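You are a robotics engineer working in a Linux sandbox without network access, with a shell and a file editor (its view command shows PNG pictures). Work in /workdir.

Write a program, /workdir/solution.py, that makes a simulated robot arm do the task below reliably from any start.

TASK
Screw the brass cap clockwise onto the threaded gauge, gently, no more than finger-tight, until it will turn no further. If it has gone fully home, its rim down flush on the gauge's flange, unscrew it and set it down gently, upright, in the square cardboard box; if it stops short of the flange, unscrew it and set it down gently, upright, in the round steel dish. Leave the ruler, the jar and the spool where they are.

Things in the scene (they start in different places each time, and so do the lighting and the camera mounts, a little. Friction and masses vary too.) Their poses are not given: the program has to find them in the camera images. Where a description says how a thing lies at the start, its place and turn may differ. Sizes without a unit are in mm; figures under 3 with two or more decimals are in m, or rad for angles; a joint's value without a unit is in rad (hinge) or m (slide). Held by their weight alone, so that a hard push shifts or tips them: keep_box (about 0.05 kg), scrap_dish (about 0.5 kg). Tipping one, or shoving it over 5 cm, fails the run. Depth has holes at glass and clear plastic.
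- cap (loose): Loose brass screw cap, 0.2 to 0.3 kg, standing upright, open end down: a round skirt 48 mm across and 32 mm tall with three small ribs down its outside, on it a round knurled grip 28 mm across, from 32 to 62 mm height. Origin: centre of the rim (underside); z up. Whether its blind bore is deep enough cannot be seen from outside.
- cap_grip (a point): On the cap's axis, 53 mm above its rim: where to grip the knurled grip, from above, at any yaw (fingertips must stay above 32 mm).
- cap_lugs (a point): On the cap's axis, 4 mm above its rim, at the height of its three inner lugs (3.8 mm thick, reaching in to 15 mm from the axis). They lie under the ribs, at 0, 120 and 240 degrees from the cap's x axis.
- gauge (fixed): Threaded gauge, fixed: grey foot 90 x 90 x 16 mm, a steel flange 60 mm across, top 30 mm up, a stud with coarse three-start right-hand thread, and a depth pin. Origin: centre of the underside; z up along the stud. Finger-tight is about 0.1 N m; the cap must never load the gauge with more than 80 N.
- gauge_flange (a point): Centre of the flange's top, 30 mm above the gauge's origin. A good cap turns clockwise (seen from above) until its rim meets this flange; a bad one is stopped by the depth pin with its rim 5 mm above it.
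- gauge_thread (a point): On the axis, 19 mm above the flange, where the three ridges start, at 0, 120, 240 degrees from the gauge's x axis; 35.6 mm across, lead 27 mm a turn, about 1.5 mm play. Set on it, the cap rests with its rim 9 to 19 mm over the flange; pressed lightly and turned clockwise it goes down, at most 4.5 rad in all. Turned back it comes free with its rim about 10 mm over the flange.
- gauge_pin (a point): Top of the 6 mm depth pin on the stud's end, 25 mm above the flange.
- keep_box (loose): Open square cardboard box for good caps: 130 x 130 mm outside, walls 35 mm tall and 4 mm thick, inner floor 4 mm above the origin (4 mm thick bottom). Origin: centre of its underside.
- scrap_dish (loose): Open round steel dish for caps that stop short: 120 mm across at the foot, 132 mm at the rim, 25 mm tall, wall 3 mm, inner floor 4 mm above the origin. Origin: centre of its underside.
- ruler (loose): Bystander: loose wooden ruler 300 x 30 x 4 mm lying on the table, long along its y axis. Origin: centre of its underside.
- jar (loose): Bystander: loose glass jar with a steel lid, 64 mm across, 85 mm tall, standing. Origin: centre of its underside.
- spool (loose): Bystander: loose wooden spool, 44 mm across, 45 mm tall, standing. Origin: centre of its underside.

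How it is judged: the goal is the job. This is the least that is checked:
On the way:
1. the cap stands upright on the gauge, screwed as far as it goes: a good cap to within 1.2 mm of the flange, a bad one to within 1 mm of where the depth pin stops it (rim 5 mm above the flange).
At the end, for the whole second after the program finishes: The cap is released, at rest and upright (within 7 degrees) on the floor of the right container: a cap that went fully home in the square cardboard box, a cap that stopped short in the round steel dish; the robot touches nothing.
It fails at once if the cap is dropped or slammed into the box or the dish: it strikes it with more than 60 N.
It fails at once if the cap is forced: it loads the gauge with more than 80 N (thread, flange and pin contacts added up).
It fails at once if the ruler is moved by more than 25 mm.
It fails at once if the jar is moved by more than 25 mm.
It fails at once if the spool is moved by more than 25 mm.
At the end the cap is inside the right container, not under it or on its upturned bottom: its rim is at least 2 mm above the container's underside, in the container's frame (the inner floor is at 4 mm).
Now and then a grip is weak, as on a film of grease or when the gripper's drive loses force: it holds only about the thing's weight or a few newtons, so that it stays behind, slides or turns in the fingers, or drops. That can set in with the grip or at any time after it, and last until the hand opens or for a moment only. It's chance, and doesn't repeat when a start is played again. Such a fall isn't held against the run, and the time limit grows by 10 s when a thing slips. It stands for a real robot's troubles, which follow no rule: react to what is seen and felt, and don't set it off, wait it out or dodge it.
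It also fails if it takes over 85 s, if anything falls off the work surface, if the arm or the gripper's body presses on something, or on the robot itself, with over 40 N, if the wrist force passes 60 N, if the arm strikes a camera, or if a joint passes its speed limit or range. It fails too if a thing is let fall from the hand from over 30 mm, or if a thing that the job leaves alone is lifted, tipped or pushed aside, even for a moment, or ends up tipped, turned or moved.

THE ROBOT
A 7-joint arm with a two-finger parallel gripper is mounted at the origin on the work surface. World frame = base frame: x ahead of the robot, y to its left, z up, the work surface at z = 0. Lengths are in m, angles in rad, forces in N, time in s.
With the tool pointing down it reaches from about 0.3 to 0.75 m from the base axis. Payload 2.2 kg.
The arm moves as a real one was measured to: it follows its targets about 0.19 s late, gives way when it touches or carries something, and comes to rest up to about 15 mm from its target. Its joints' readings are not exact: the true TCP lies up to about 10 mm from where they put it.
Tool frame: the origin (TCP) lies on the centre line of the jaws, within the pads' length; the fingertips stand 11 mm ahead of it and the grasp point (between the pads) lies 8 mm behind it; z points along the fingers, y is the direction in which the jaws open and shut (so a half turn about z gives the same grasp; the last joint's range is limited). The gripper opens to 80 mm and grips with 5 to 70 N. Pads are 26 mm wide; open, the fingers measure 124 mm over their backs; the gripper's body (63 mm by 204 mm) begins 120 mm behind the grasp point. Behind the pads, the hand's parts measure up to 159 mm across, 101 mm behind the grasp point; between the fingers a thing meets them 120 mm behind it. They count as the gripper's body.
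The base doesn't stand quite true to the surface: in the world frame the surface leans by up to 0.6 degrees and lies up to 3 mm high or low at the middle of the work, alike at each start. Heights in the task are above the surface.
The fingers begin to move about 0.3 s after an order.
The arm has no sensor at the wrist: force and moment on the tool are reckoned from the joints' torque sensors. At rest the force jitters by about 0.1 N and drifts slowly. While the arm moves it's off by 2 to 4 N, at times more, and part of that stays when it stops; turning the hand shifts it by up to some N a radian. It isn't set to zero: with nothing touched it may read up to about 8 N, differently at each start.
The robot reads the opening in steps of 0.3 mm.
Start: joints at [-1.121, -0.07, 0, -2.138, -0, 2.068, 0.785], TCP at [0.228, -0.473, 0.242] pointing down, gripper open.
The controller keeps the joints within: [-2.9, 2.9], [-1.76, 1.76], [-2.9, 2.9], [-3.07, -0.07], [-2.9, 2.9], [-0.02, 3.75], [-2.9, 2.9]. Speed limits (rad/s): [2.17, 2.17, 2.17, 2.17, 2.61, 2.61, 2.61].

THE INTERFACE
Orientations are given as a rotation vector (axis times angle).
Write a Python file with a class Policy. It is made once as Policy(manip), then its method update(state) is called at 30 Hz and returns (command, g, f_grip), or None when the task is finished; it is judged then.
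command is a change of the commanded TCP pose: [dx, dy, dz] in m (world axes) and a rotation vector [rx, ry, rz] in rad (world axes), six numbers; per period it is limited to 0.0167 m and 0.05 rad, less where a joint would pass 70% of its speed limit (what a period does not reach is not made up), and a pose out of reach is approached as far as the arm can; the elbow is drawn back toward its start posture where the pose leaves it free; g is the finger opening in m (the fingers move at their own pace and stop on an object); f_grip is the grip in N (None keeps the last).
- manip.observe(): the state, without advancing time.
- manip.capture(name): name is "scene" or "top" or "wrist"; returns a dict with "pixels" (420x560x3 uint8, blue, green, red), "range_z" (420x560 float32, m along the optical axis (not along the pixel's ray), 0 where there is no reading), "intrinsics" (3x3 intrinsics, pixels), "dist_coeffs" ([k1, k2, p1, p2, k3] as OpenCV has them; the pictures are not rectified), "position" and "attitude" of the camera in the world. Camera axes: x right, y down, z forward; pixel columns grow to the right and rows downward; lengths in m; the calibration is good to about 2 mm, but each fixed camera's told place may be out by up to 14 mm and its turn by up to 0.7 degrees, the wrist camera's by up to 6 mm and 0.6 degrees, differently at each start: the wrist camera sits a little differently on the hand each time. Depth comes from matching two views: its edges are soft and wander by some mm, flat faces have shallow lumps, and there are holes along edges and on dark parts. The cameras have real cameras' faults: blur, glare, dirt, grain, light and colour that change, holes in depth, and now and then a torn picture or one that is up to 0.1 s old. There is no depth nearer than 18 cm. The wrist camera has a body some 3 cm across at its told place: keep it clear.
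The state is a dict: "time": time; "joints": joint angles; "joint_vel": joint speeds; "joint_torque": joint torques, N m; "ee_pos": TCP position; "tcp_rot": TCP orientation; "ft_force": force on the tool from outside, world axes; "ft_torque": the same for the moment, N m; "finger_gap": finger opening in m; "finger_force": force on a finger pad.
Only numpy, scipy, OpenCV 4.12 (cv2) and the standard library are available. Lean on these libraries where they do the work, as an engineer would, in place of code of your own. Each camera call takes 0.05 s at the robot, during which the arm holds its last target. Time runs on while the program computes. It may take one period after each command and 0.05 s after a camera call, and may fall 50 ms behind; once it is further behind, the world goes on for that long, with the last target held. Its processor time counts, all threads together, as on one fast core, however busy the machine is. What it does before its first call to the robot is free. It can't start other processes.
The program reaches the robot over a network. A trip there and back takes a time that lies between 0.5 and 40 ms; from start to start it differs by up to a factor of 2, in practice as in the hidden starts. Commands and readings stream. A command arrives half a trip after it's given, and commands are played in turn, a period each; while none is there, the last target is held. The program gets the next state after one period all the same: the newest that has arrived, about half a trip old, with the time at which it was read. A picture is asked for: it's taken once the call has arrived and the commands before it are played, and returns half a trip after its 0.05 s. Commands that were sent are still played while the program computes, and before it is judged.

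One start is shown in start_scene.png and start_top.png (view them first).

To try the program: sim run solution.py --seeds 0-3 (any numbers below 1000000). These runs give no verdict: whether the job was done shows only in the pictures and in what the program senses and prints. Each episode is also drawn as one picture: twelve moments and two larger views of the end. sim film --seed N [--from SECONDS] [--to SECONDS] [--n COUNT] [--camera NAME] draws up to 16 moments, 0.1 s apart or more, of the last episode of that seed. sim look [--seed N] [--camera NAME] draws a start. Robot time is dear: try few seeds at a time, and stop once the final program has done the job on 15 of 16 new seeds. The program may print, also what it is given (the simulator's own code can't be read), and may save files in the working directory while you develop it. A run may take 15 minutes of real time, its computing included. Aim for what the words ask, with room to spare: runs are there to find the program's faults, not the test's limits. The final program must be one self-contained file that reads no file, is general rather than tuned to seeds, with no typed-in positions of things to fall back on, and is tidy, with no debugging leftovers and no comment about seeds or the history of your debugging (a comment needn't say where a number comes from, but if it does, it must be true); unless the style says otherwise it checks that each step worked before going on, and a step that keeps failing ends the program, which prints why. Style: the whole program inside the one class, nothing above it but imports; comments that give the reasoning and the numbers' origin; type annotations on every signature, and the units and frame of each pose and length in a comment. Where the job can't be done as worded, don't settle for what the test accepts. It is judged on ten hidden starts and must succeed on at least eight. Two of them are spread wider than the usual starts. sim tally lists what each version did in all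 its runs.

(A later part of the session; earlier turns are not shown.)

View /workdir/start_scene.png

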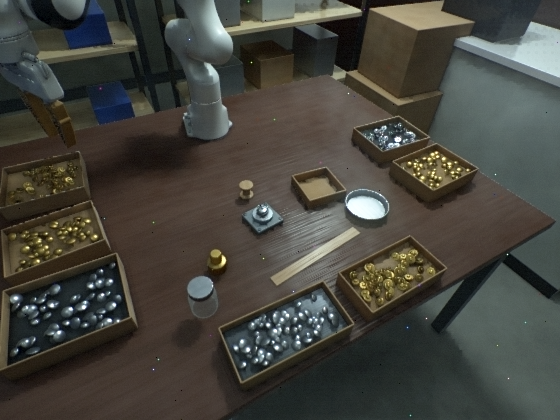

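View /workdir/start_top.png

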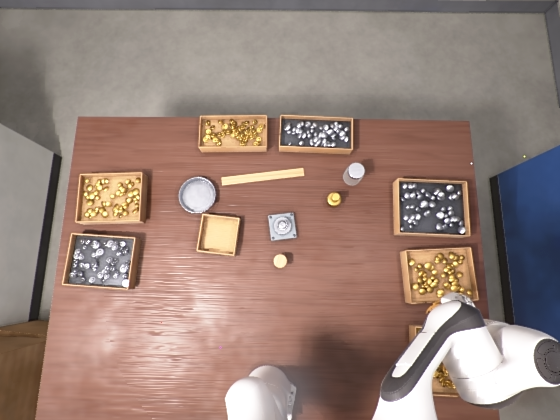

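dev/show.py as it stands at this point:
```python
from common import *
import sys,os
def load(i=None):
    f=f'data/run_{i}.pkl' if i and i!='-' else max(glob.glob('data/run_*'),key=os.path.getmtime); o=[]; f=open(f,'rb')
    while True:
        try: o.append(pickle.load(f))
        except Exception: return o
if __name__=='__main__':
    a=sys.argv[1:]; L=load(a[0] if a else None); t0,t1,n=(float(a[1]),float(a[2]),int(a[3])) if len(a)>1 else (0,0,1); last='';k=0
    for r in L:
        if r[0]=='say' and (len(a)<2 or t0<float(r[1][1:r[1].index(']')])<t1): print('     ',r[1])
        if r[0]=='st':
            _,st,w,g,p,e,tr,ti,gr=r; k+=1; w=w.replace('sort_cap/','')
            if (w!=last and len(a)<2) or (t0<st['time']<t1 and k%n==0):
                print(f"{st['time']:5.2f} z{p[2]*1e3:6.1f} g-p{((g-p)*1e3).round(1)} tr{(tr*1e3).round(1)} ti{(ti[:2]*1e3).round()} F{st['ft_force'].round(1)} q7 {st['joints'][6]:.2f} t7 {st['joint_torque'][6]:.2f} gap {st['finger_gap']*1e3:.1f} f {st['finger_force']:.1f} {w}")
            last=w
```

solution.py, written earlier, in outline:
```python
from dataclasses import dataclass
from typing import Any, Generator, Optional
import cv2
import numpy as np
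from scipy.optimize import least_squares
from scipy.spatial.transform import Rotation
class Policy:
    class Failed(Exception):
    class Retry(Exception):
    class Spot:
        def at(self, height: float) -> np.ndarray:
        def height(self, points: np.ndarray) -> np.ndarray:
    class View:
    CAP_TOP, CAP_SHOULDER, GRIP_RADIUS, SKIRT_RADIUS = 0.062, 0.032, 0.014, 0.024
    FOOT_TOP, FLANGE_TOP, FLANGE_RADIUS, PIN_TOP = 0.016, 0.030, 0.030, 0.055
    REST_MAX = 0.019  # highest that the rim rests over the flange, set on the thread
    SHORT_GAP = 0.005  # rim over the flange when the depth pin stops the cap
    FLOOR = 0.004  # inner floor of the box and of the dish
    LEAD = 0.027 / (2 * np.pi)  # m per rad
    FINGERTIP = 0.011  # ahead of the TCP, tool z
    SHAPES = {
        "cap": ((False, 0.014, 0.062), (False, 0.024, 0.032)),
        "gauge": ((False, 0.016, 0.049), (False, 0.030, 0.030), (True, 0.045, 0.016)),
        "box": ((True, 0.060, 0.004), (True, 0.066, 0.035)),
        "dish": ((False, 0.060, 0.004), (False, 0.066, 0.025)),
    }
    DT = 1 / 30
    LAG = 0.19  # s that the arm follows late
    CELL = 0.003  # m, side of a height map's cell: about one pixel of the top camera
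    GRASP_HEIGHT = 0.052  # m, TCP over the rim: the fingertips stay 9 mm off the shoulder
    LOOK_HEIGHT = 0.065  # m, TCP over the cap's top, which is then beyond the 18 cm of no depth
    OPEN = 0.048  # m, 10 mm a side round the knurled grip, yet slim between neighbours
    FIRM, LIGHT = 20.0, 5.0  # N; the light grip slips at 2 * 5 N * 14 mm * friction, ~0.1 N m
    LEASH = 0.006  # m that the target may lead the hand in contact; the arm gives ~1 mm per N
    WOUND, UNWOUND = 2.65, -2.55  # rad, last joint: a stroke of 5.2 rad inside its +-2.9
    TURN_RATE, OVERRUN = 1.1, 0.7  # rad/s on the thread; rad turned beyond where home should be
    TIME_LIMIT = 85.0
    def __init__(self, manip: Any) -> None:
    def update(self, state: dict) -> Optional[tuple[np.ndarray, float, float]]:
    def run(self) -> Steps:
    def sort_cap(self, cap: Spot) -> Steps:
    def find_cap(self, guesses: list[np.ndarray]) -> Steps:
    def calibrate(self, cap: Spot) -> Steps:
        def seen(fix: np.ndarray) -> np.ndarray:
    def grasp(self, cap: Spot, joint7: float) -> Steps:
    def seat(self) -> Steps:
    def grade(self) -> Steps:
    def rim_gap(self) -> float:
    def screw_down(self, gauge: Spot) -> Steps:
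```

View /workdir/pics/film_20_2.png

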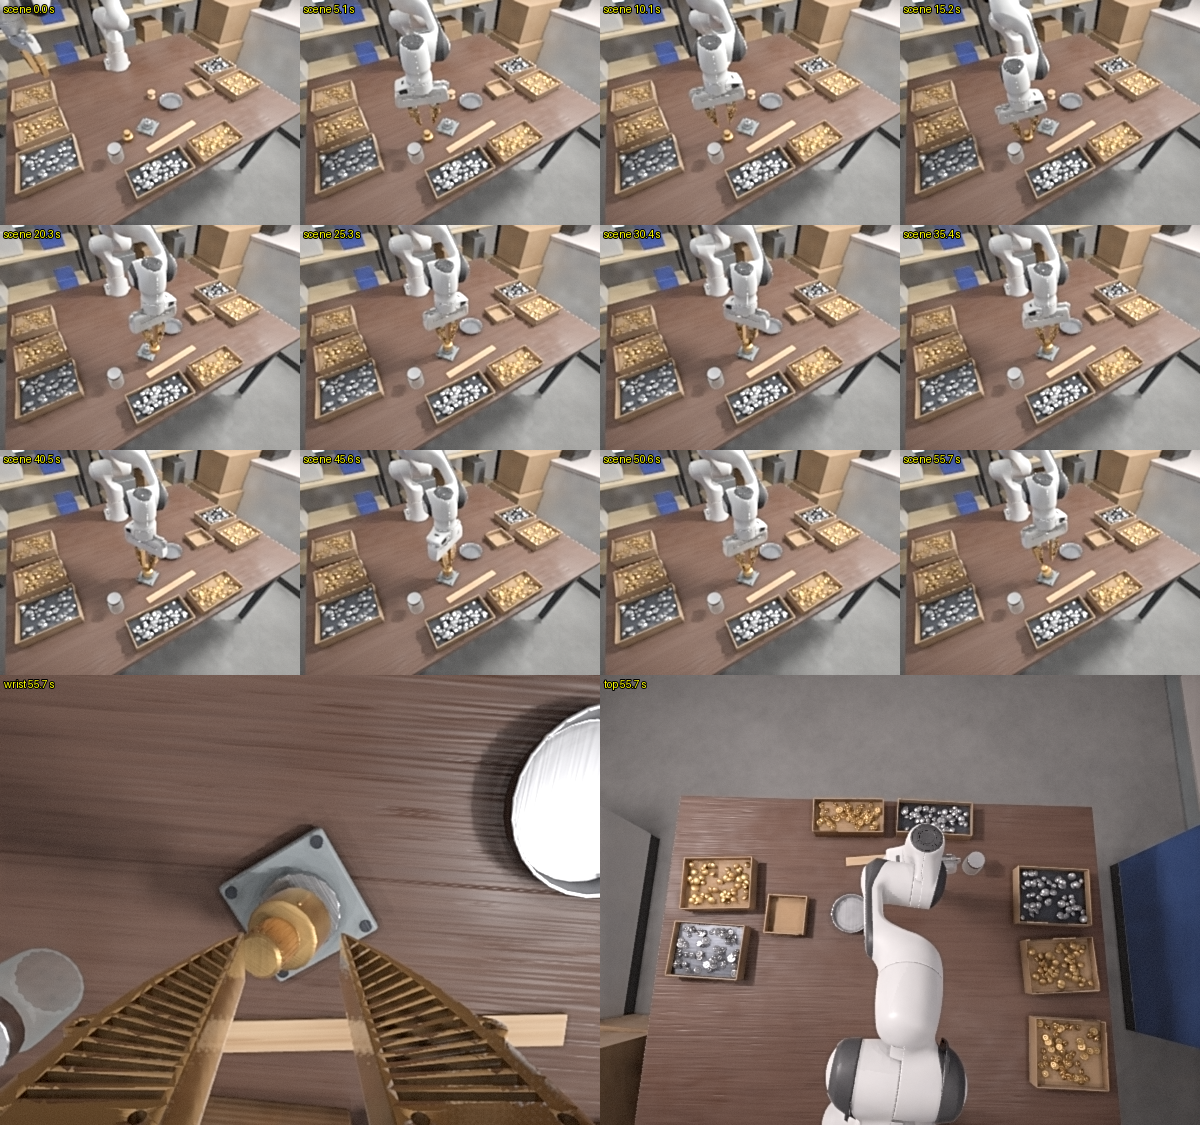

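```bash
cd /workdir; cat > dev/holds.py <<'E'
from show import *
L=load(sys.argv[1]); t0,t1=float(sys.argv[2]),float(sys.argv[3]); ims=[];last=-1
for r in L:
    if r[0]=='cap' and r[2]=='wrist' and t0<r[1]<t1 and r[1]-last>.35:
        last=r[1]; c=r[3]; a=cv2.resize(c['pixels'][170:330,190:350],None,fx=2,fy=2,interpolation=cv2.INTER_CUBIC); cv2.putText(a,f'{r[1]:.1f}',(4,20),0,.7,(0,255,0),2)
        ims.append(np.vstack([a,cv2.resize(heat(np.where(c['range_z']>0,c['range_z'],np.nan),.17,.26)[170:330,190:350],None,fx=2,fy=2)]))
cv2.imwrite('m.png',grid(ims[:12],6))
E
python3 dev/holds.py 8599875324 17 45
```

View /workdir/m.png

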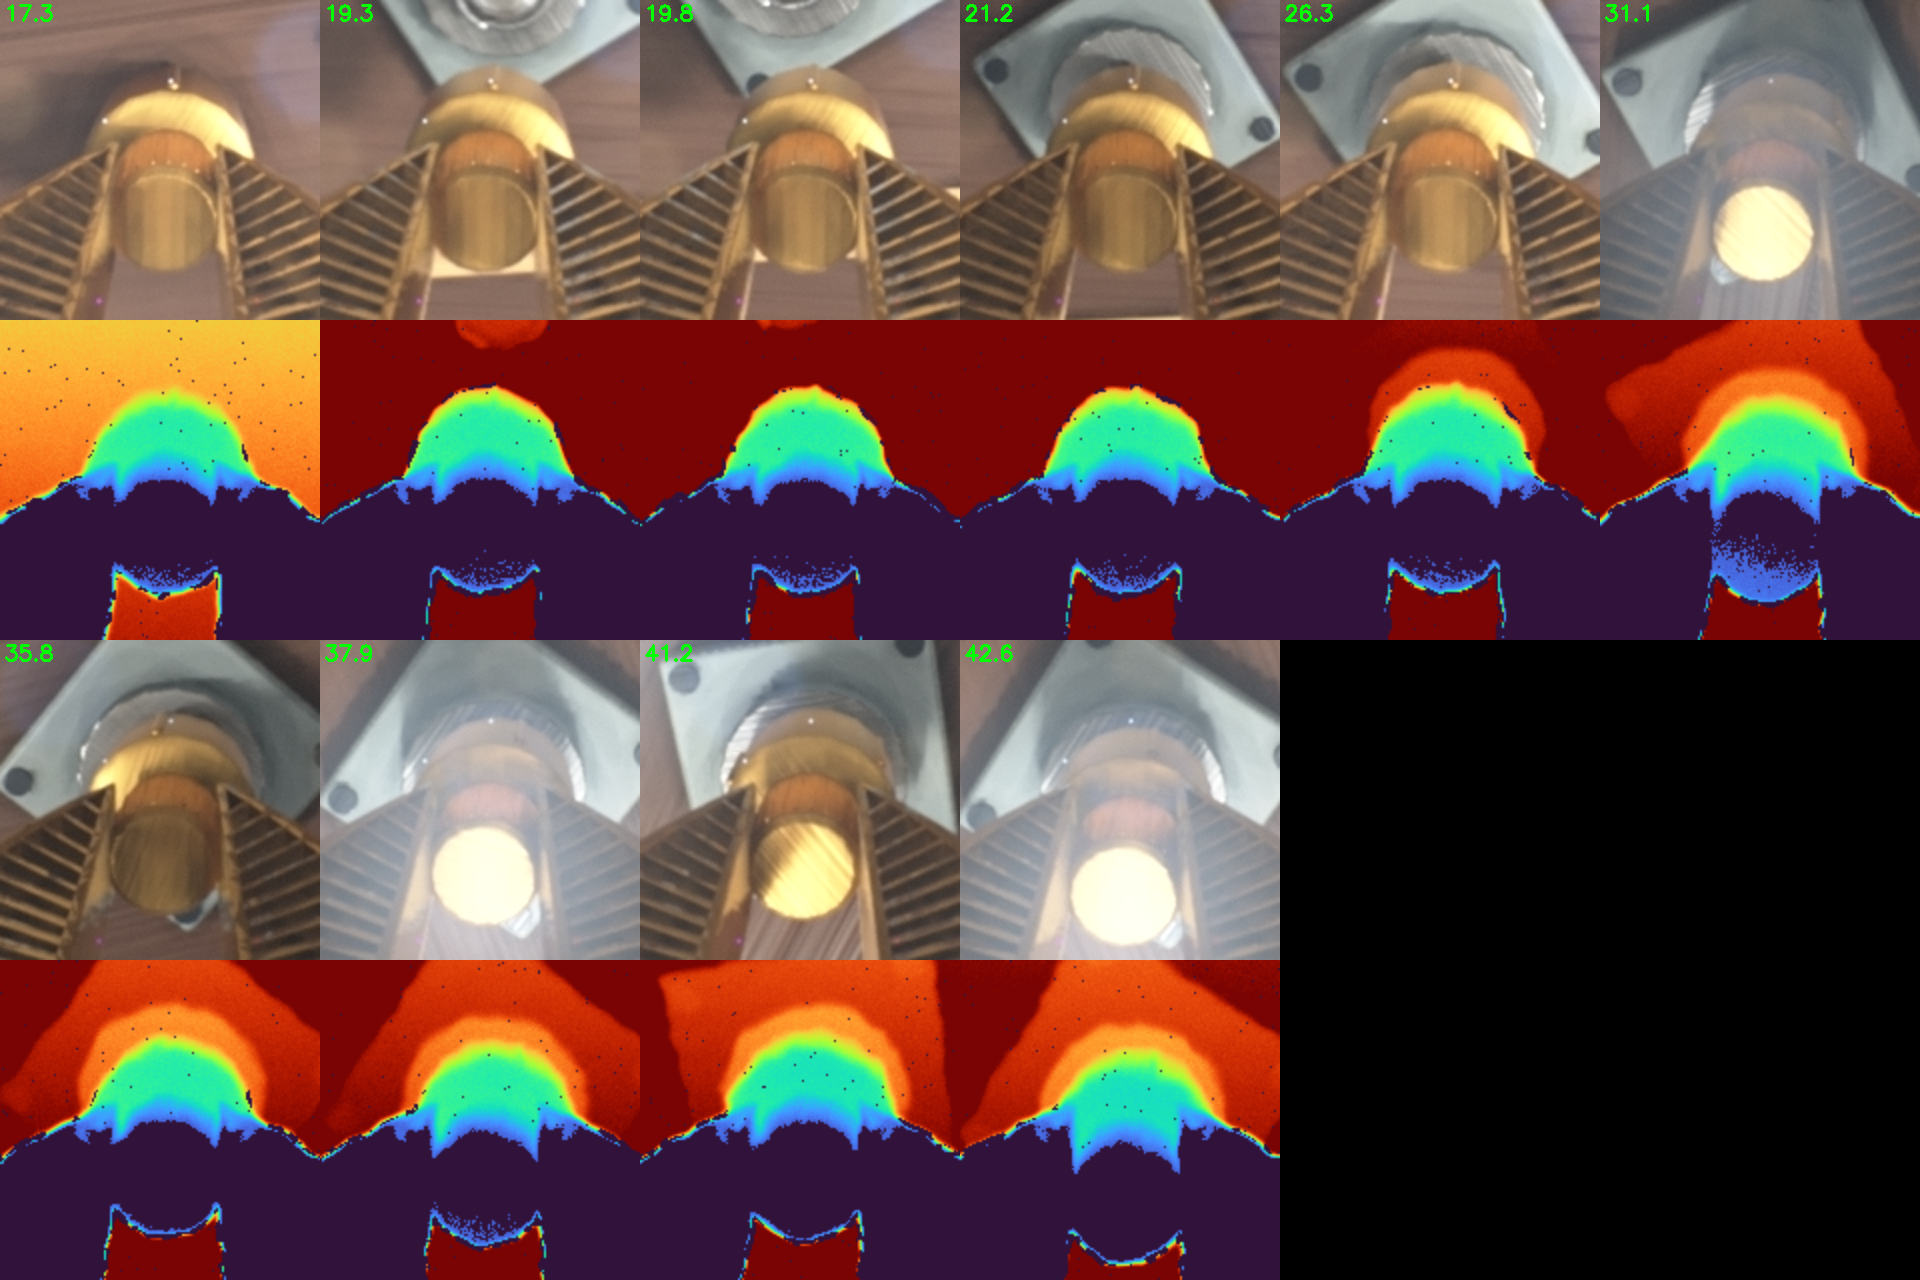

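```bash
cd /workdir; cat > dev/prof.py <<'E'
from show import *
sys.path.insert(0,'.')
from solution import Policy
for id in sys.argv[1:]:
  L=load(id); st=[r for r in L if r[0]=='st'][0][1]; f0=[r for r in L if r[0]=='cap'][0]
  caps=[(r,L[i+1]) for i,r in enumerate(L[:-1]) if r[0]=='cap' and L[i+1][0]=='say' and 'hold' in L[i+1][1]]
  class M:
    def observe(s): return st
    def capture(s,n): return s.f
  m=M(); p=Policy(m); b=R.from_rotvec(st['tcp_rot']).inv(); p.told_mount=(np.array([.0705,.0053,-.1745]),R.from_euler('xyz',[-0.2437,-0.0008,1.5708]))
  for r,say in caps:
    m.f=r[3]; pos,rot=p.tool_pose(r[3]); p.mount=(rot.inv().apply(r[4]-pos),rot.inv()*R.from_matrix(r[5])); v=p.capture('wrist')
    loc=(v.points-pos)@rot.as_matrix(); k=(abs(loc[...,1])<.010)&(loc[...,0]>.002)&(loc[...,0]<.036); q=loc[k]; h=v.heights[k]
    z=np.sort(q[(q[:,2]>.006)&(q[:,2]<.040),2]); n=np.searchsorted(z,z+.002)-np.arange(len(z)); z0=z[n.argmax()]+.001
    sh=abs(q[:,2]-z0)<.0015; z0=np.median(q[sh,2]); w=(q[:,2]>z0+.006)&(q[:,2]<z0+.018); g=(q[:,2]<z0-.006)&(q[:,2]>z0-.014)
    x=np.median(q[w,0]-np.sqrt(.024**2-q[w,1]**2)); xg=np.median(q[g,0]-np.sqrt(.014**2-q[g,1]**2))
    print(say[1],'|',n.max(),w.sum(),g.sum(),f'x {x*1e3:.2f} xg {xg*1e3:.2f} z {z0*1e3+32:.1f} h {np.median(h[sh])*1e3:.2f}')
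E
python3 dev/prof.py 8599875324 8599857924 6885461541; python3 dev/show.py 8599857924 | grep -v match
```

```text
[17.3] hold [-0.0007 -0.      0.0516] 0.0326 | 569 178 202 x -0.34 xg -0.14 z 51.9 h 32.47
[19.3] hold [-0.0007 -0.      0.0522] 0.1032 | 538 179 182 x 0.13 xg 0.05 z 51.9 h 103.27
[21.2] hold [-0.0007 -0.      0.0518] 0.1033 | 526 176 190 x -0.29 xg 0.09 z 52.0 h 103.46
[26.3] hold [-0.0007 -0.      0.0512] 0.0789 | 556 200 202 x 0.18 xg 0.08 z 51.6 h 78.58
[31.1] hold [-0.0007 -0.      0.0536] 0.0666 | 519 181 190 x -2.57 xg -2.83 z 52.9 h 67.32
[31.1] hold [-0.0007 -0.      0.0534] 0.0667 | 532 191 220 x -2.61 xg -2.58 z 52.8 h 67.33
[31.1] hold [-0.0007 -0.      0.0536] 0.0666 | 493 206 215 x -2.76 xg -2.66 z 52.7 h 67.41
[35.8] hold [0.     0.     0.0518] 0.0662 | 486 154 181 x -1.52 xg -0.59 z 51.6 h 66.53
[37.9] hold [0.     0.     0.0556] 0.0629 | 530 186 181 x -3.52 xg -3.36 z 51.5 h 67.06
[37.9] hold [0.     0.     0.0551] 0.0633 | 520 195 179 x -3.52 xg -3.29 z 51.4 h 67.18
[37.9] hold [0.     0.     0.0558] 0.0626 | 526 177 172 x -3.57 xg -3.42 z 51.5 h 67.04
[41.2] hold [0.     0.     0.0494] 0.0677 | 559 180 214 x -0.69 xg -0.27 z 49.6 h 67.51
[42.6] hold [0.     0.     0.0614] 0.0531 | 558 239 222 x -5.72 xg -5.91 z 47.1 h 67.59
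[42.6] hold [0.     0.     0.0615] 0.053 | 588 218 230 x -5.70 xg -6.29 z 47.1 h 67.55
[42.6] hold [0.    0.    0.061] 0.0535 | 588 231 221 x -5.73 xg -5.92 z 47.1 h 67.57
[14.3] hold [-0.0007 -0.      0.0521] 0.0322 | 566 172 186 x -1.64 xg -1.25 z 52.2 h 32.21
[16.9] hold [-0.0007 -0.      0.0526] 0.1063 | 553 171 170 x -1.59 xg -1.02 z 52.2 h 106.68
[20.8] hold [-0.0007 -0.      0.0525] 0.106 | 579 177 181 x -1.86 xg -1.18 z 52.3 h 106.43
[26.3] hold [-0.0007 -0.      0.0514] 0.0747 | 608 202 203 x -0.12 xg -0.62 z 51.4 h 74.65
[30.2] hold [-0.0007 -0.      0.0527] 0.0617 | 565 170 156 x -2.76 xg -2.46 z 52.3 h 62.16
[30.2] hold [-0.0007 -0.      0.0526] 0.0616 | 552 167 157 x -3.04 xg -2.21 z 52.3 h 62.07
[30.2] hold [-0.0007 -0.      0.0526] 0.0616 | 560 152 170 x -3.36 xg -2.41 z 52.3 h 62.06
[35.4] hold [-0.0007 -0.      0.0534] 0.1038 | 568 180 156 x -2.59 xg -2.14 z 52.3 h 104.87
[37.6] hold [-0.0007 -0.      0.0529] 0.1065 | 586 170 180 x -2.75 xg -2.27 z 52.3 h 107.27
[41.0] hold [-0.0007 -0.      0.0528] 0.0994 | 570 188 172 x -2.71 xg -2.26 z 52.2 h 100.41
[44.4] hold [-0.0007 -0.      0.0523] 0.0364 | 566 175 177 x -2.43 xg -2.25 z 52.3 h 36.65
[21.4] hold [-0.0003  0.      0.0518] 0.0324 | 538 172 189 x -0.76 xg -0.74 z 51.8 h 32.45
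[24.3] hold [-0.0003  0.      0.0525] 0.1102 | 555 169 191 x -0.46 xg -0.24 z 52.1 h 110.43
[28.9] hold [-0.0003  0.      0.0523] 0.1061 | 509 163 193 x -0.76 xg -0.27 z 52.0 h 106.49
[38.3] hold [-0.0003  0.      0.0505] 0.0616 | 537 190 196 x -2.67 xg -2.20 z 49.9 h 62.19
[42.4] hold [-0.0003  0.      0.0501] 0.0922 | 587 197 193 x -1.63 xg -2.16 z 49.7 h 92.73
[43.7] hold [-0.0003  0.      0.0501] 0.0979 | 592 218 190 x -1.80 xg -2.19 z 49.6 h 98.62
[46.5] hold [-0.0003  0.      0.05  ] 0.0806 | 582 203 216 x -1.84 xg -2.10 z 49.6 h 81.25
[52.0] hold [-0.0003  0.      0.0498] 0.0364 | 580 182 191 x -1.99 xg -2.01 z 49.4 h 36.73
 0.00 z 242.5 g-p[ 0.2  0.3 -0.1] tr[ 0.  0. -0.] ti[1. 0.] F[1.9 1.  2.2] q7 0.79 t7 0.09 gap 80.6 f 0.0 find_cap/travel/glide
 2.47 z 142.6 g-p[10.1  9.7 -7.6] tr[ 0.   0.1 -0. ] ti[ 11. -22.] F[ 1.7  0.3 -1.3] q7 0.78 t7 0.01 gap 48.2 f 0.0 find_cap/look
      [4.5] circle [ 0.4059 -0.2194  0.0055] [-0.0033  0.0116  0.9999] 0.062
      [4.6] circle [ 0.4059 -0.2194  0.0055] [-0.0033  0.0116  0.9999] 0.0619
 4.67 z 137.3 g-p[ 2.6 -1.5 -2.3] tr[ 0.3 -0.  -0.3] ti[ -2. -13.] F[-1.3 -0.3  0.5] q7 0.78 t7 -0.15 gap 48.2 f 0.0 find_cap/calibrate/calibrate/glide
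 7.88 z 131.1 g-p[-0.1  0.3  1.3] tr[-2.6 -3.9  4.3] ti[-6. -4.] F[ 1.  -3.4  0.1] q7 -2.46 t7 -0.22 gap 48.2 f 0.0 find_cap/calibrate/calibrate/look
      [8.4] circle [ 0.4064 -0.2197  0.0056] [-0.0077  0.0246  0.9997] 0.0619
      [8.5] circle [ 0.4063 -0.2198  0.0056] [-0.0077  0.0246  0.9997] 0.0619
      [8.6] mount [-0.0011 -0.0015  0.    ] [-0.0051  0.0047  0.    ] [ 0.4061 -0.2196  0.0053]
 8.62 z 131.9 g-p[-0.4  0.4  0.1] tr[-2.6 -3.8  4.4] ti[-5. -2.] F[ 0.3 -3.5 -0.4] q7 -2.51 t7 -0.28 gap 48.2 f 0.0 grasp/glide
 9.12 z 118.7 g-p[  2.6  -1.5 -21.6] tr[-2.8 -3.7  4.4] ti[-6.  3.] F[ 0.8 -2.6  1. ] q7 -2.51 t7 -0.16 gap 48.2 f 0.0 grasp/settle
 9.98 z  99.8 g-p[ 2.8 -1.6 -2.8] tr[ 2.8 -8.1 -0.1] ti[-4.  3.] F[-0.7 -2.6  1.4] q7 -2.51 t7 -0.17 gap 48.2 f 0.0 grasp/glide
10.98 z  63.0 g-p[-0.6  1.3 -5.9] tr[ 3.9 -9.  -1.1] ti[-1.  1.] F[ 0.3 -2.3  1. ] q7 -2.51 t7 -0.18 gap 48.2 f 0.0 grasp/settle
13.48 z  57.7 g-p[-1.6  0.5 -0.6] tr[-4.7 -3.2  5.5] ti[-1.  2.] F[-0.  -2.7 -1. ] q7 -2.51 t7 -0.07 gap 48.2 f 0.0 grasp/close
14.08 z  57.0 g-p[ 0.5 -0.5  0.1] tr[-4.7 -3.6  5.6] ti[-2. -1.] F[ 0.3 -1.8 -1. ] q7 -2.51 t7 -0.09 gap 25.1 f 20.0 grasp/close/wait
      [14.3] hold [-0.0007 -0.      0.0521] 0.0322
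14.28 z   4.9 g-p[ 0.5 -0.6  0.5] tr[-4.2 -4.2  5.7] ti[-2. -1.] F[ 0.4 -1.8 -1. ] q7 -2.51 t7 -0.11 gap 25.1 f 20.0 seat/find/travel/glide
15.05 z  52.5 g-p[ 0.9 -1.2 28.1] tr[-4.  -4.4  5.8] ti[-1.  2.] F[-1.5 -4.6 -4.1] q7 -2.51 t7 -0.11 gap 25.1 f 20.0 seat/find/travel/settle
15.35 z  77.6 g-p[ 1.2 -1.3  3. ] tr[-3.9 -4.8  5.8] ti[ 3. 11.] F[ 0.6 -3.  -2.2] q7 -2.51 t7 -0.21 gap 25.1 f 20.0 seat/find/travel/glide
      [16.9] hold [-0.0007 -0.      0.0526] 0.1063
16.85 z  81.0 g-p[30.5  3.4 -2.4] tr[-3.7 -5.   5.8] ti[-4. 14.] F[ 0.5 -2.6 -4.7] q7 -2.48 t7 0.35 gap 25.1 f 20.0 seat/find/look
      [18.9] circle [ 0.6038 -0.0808  0.0058] [-0.0139  0.0164  0.9998] 0.03
      [19.0] circle [ 0.6039 -0.0808  0.0058] [-0.0139  0.0165  0.9998] 0.03
19.12 z  75.4 g-p[9.2 5.  3.1] tr[-2.9 -4.6  6.1] ti[21.  5.] F[ 2.8 -1.3 -1.8] q7 -2.48 t7 -0.19 gap 25.1 f 20.0 seat/glide
19.76 z  72.6 g-p[-21.9   5.6   8.2] tr[-1.7 -3.9  6.7] ti[ 30. -24.] F[ 2.9 -2.8 -2.9] q7 -2.49 t7 -0.32 gap 25.1 f 20.0 seat/settle
      [20.8] hold [-0.0007 -0.      0.0525] 0.106
20.76 z  80.1 g-p[-0.6  0.7  0.5] tr[ 2.1  2.3 11. ] ti[ 9. -9.] F[-0.2 -2.9 -3.1] q7 -2.51 t7 -0.28 gap 25.1 f 20.0 seat/lower
25.86 z  47.6 g-p[-2.2 -0.2 -6. ] tr[7.  1.5 5.3] ti[3. 1.] F[-0.  -0.8  1.9] q7 -2.51 t7 -0.34 gap 25.1 f 20.0 grade/screw_down/wait
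      [26.3] hold [-0.0007 -0.      0.0514] 0.0747
26.26 z  48.6 g-p[-2.9  0.1 -6. ] tr[6.8 1.5 5.3] ti[4. 4.] F[ 0.4 -0.6  0.5] q7 -2.51 t7 -0.36 gap 26.2 f 5.0 grade/screw_down
29.67 z  36.6 g-p[ 0.8 -0.7 -4.8] tr[8.4 2.1 5.3] ti[-1.  4.] F[1.4 2.  1.1] q7 0.78 t7 0.47 gap 26.2 f 5.0 grade/screw_down/wait
      [30.2] hold [-0.0007 -0.      0.0527] 0.0617
      [30.2] hold [-0.0007 -0.      0.0526] 0.0616
      [30.2] hold [-0.0007 -0.      0.0526] 0.0616
30.17 z  35.5 g-p[ 0.2 -0.6  0. ] tr[8.4 2.1 5.3] ti[-1.  6.] F[0.9 0.  2.5] q7 1.01 t7 0.56 gap 26.2 f 5.0 unscrew/wait
30.68 z  35.2 g-p[-0.3 -0.7  0.9] tr[8.4 2.  5.3] ti[-7.  7.] F[-1.9 -0.2  4. ] q7 1.01 t7 0.60 gap 25.1 f 20.0 unscrew
34.54 z  61.1 g-p[-1.8  1.3 11.9] tr[-1.8 -7.8  6. ] ti[-5. 11.] F[ 2.8 -1.7 -3.9] q7 -2.47 t7 -0.34 gap 25.1 f 20.0 unscrew/glide
34.77 z  65.4 g-p[-0.   3.1 15.4] tr[-1.9 -7.7  6.6] ti[-1.  8.] F[ 2.9 -1.6 -4.4] q7 -2.48 t7 -0.37 gap 25.1 f 20.0 unscrew/settle
      [35.4] hold [-0.0007 -0.      0.0534] 0.1038
35.44 z  77.9 g-p[2.1 2.9 2.1] tr[ 0.7 -2.7 13.3] ti[13.  6.] F[ 0.7 -3.2 -3.3] q7 -2.48 t7 -0.18 gap 25.1 f 20.0 put_away/find/travel/glide
      [37.6] hold [-0.0007 -0.      0.0529] 0.1065
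37.61 z  82.3 g-p[15.8  9.1 -7.5] tr[ 1.  -1.9 13.5] ti[-11.  -4.] F[ 2.3 -2.3 -3.6] q7 -2.46 t7 0.14 gap 25.1 f 20.0 put_away/find/look
39.88 z  78.9 g-p[ 1.7  8.1 -4.1] tr[ 1.3 -1.3 13.2] ti[24. 12.] F[ 1.3 -2.5 -1.9] q7 -2.48 t7 -0.28 gap 25.1 f 20.0 put_away/glide
40.55 z  70.5 g-p[-23.6 -12.6   1.5] tr[ 1.5 -0.2 12.4] ti[35. -6.] F[ 2.3 -3.1 -3.4] q7 -2.49 t7 -0.25 gap 25.1 f 20.0 put_away/settle
      [41.0] hold [-0.0007 -0.      0.0528] 0.0994
40.95 z  74.8 g-p[-2.8  3.3 -2.8] tr[ 0.8  1.4 11.7] ti[35. -7.] F[ 1.  -1.1 -2.5] q7 -2.49 t7 -0.35 gap 25.1 f 20.0 put_away/glide
41.88 z  42.4 g-p[  4.4   4.2 -13.7] tr[ 0.5  2.3 10.8] ti[16. -5.] F[ 1.1 -2.8 -1.1] q7 -2.50 t7 -0.27 gap 25.1 f 20.0 put_away/lower
      [44.4] hold [-0.0007 -0.      0.0523] 0.0364
44.38 z  63.7 g-p[0. 0. 0.] tr[9.9 9.5 4.8] ti[13. -7.] F[-1.  -2.7  1. ] q7 -2.51 t7 -0.30 gap 25.1 f 20.0 put_away/let_go/open
45.02 z  66.7 g-p[-3.2 -2.3 -2.6] tr[9.7 9.3 4.6] ti[10. -0.] F[-0.8 -2.1 -0.4] q7 -2.51 t7 -0.32 gap 45.4 f 0.0 put_away/let_go/glide
45.69 z 107.6 g-p[-13.2  -6.6  21. ] tr[9.2 9.  4.3] ti[ 1. 19.] F[ 2.5 -0.8 -0.4] q7 -2.51 t7 -0.33 gap 48.2 f 0.0 put_away/look
      [46.1] circle [0.5925 0.2938 0.0073] [-0.021   0.005   0.9998] 0.0659
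      [46.2] circle [0.5927 0.2938 0.0073] [-0.0208  0.005   0.9998] 0.0659
46.33 z 129.8 g-p[-12.   -6.3  -1.1] tr[9.2 9.  4.3] ti[ 0. 21.] F[ 2.3 -2.5 -0.5] q7 -2.51 t7 -0.28 gap 48.2 f 0.0
```

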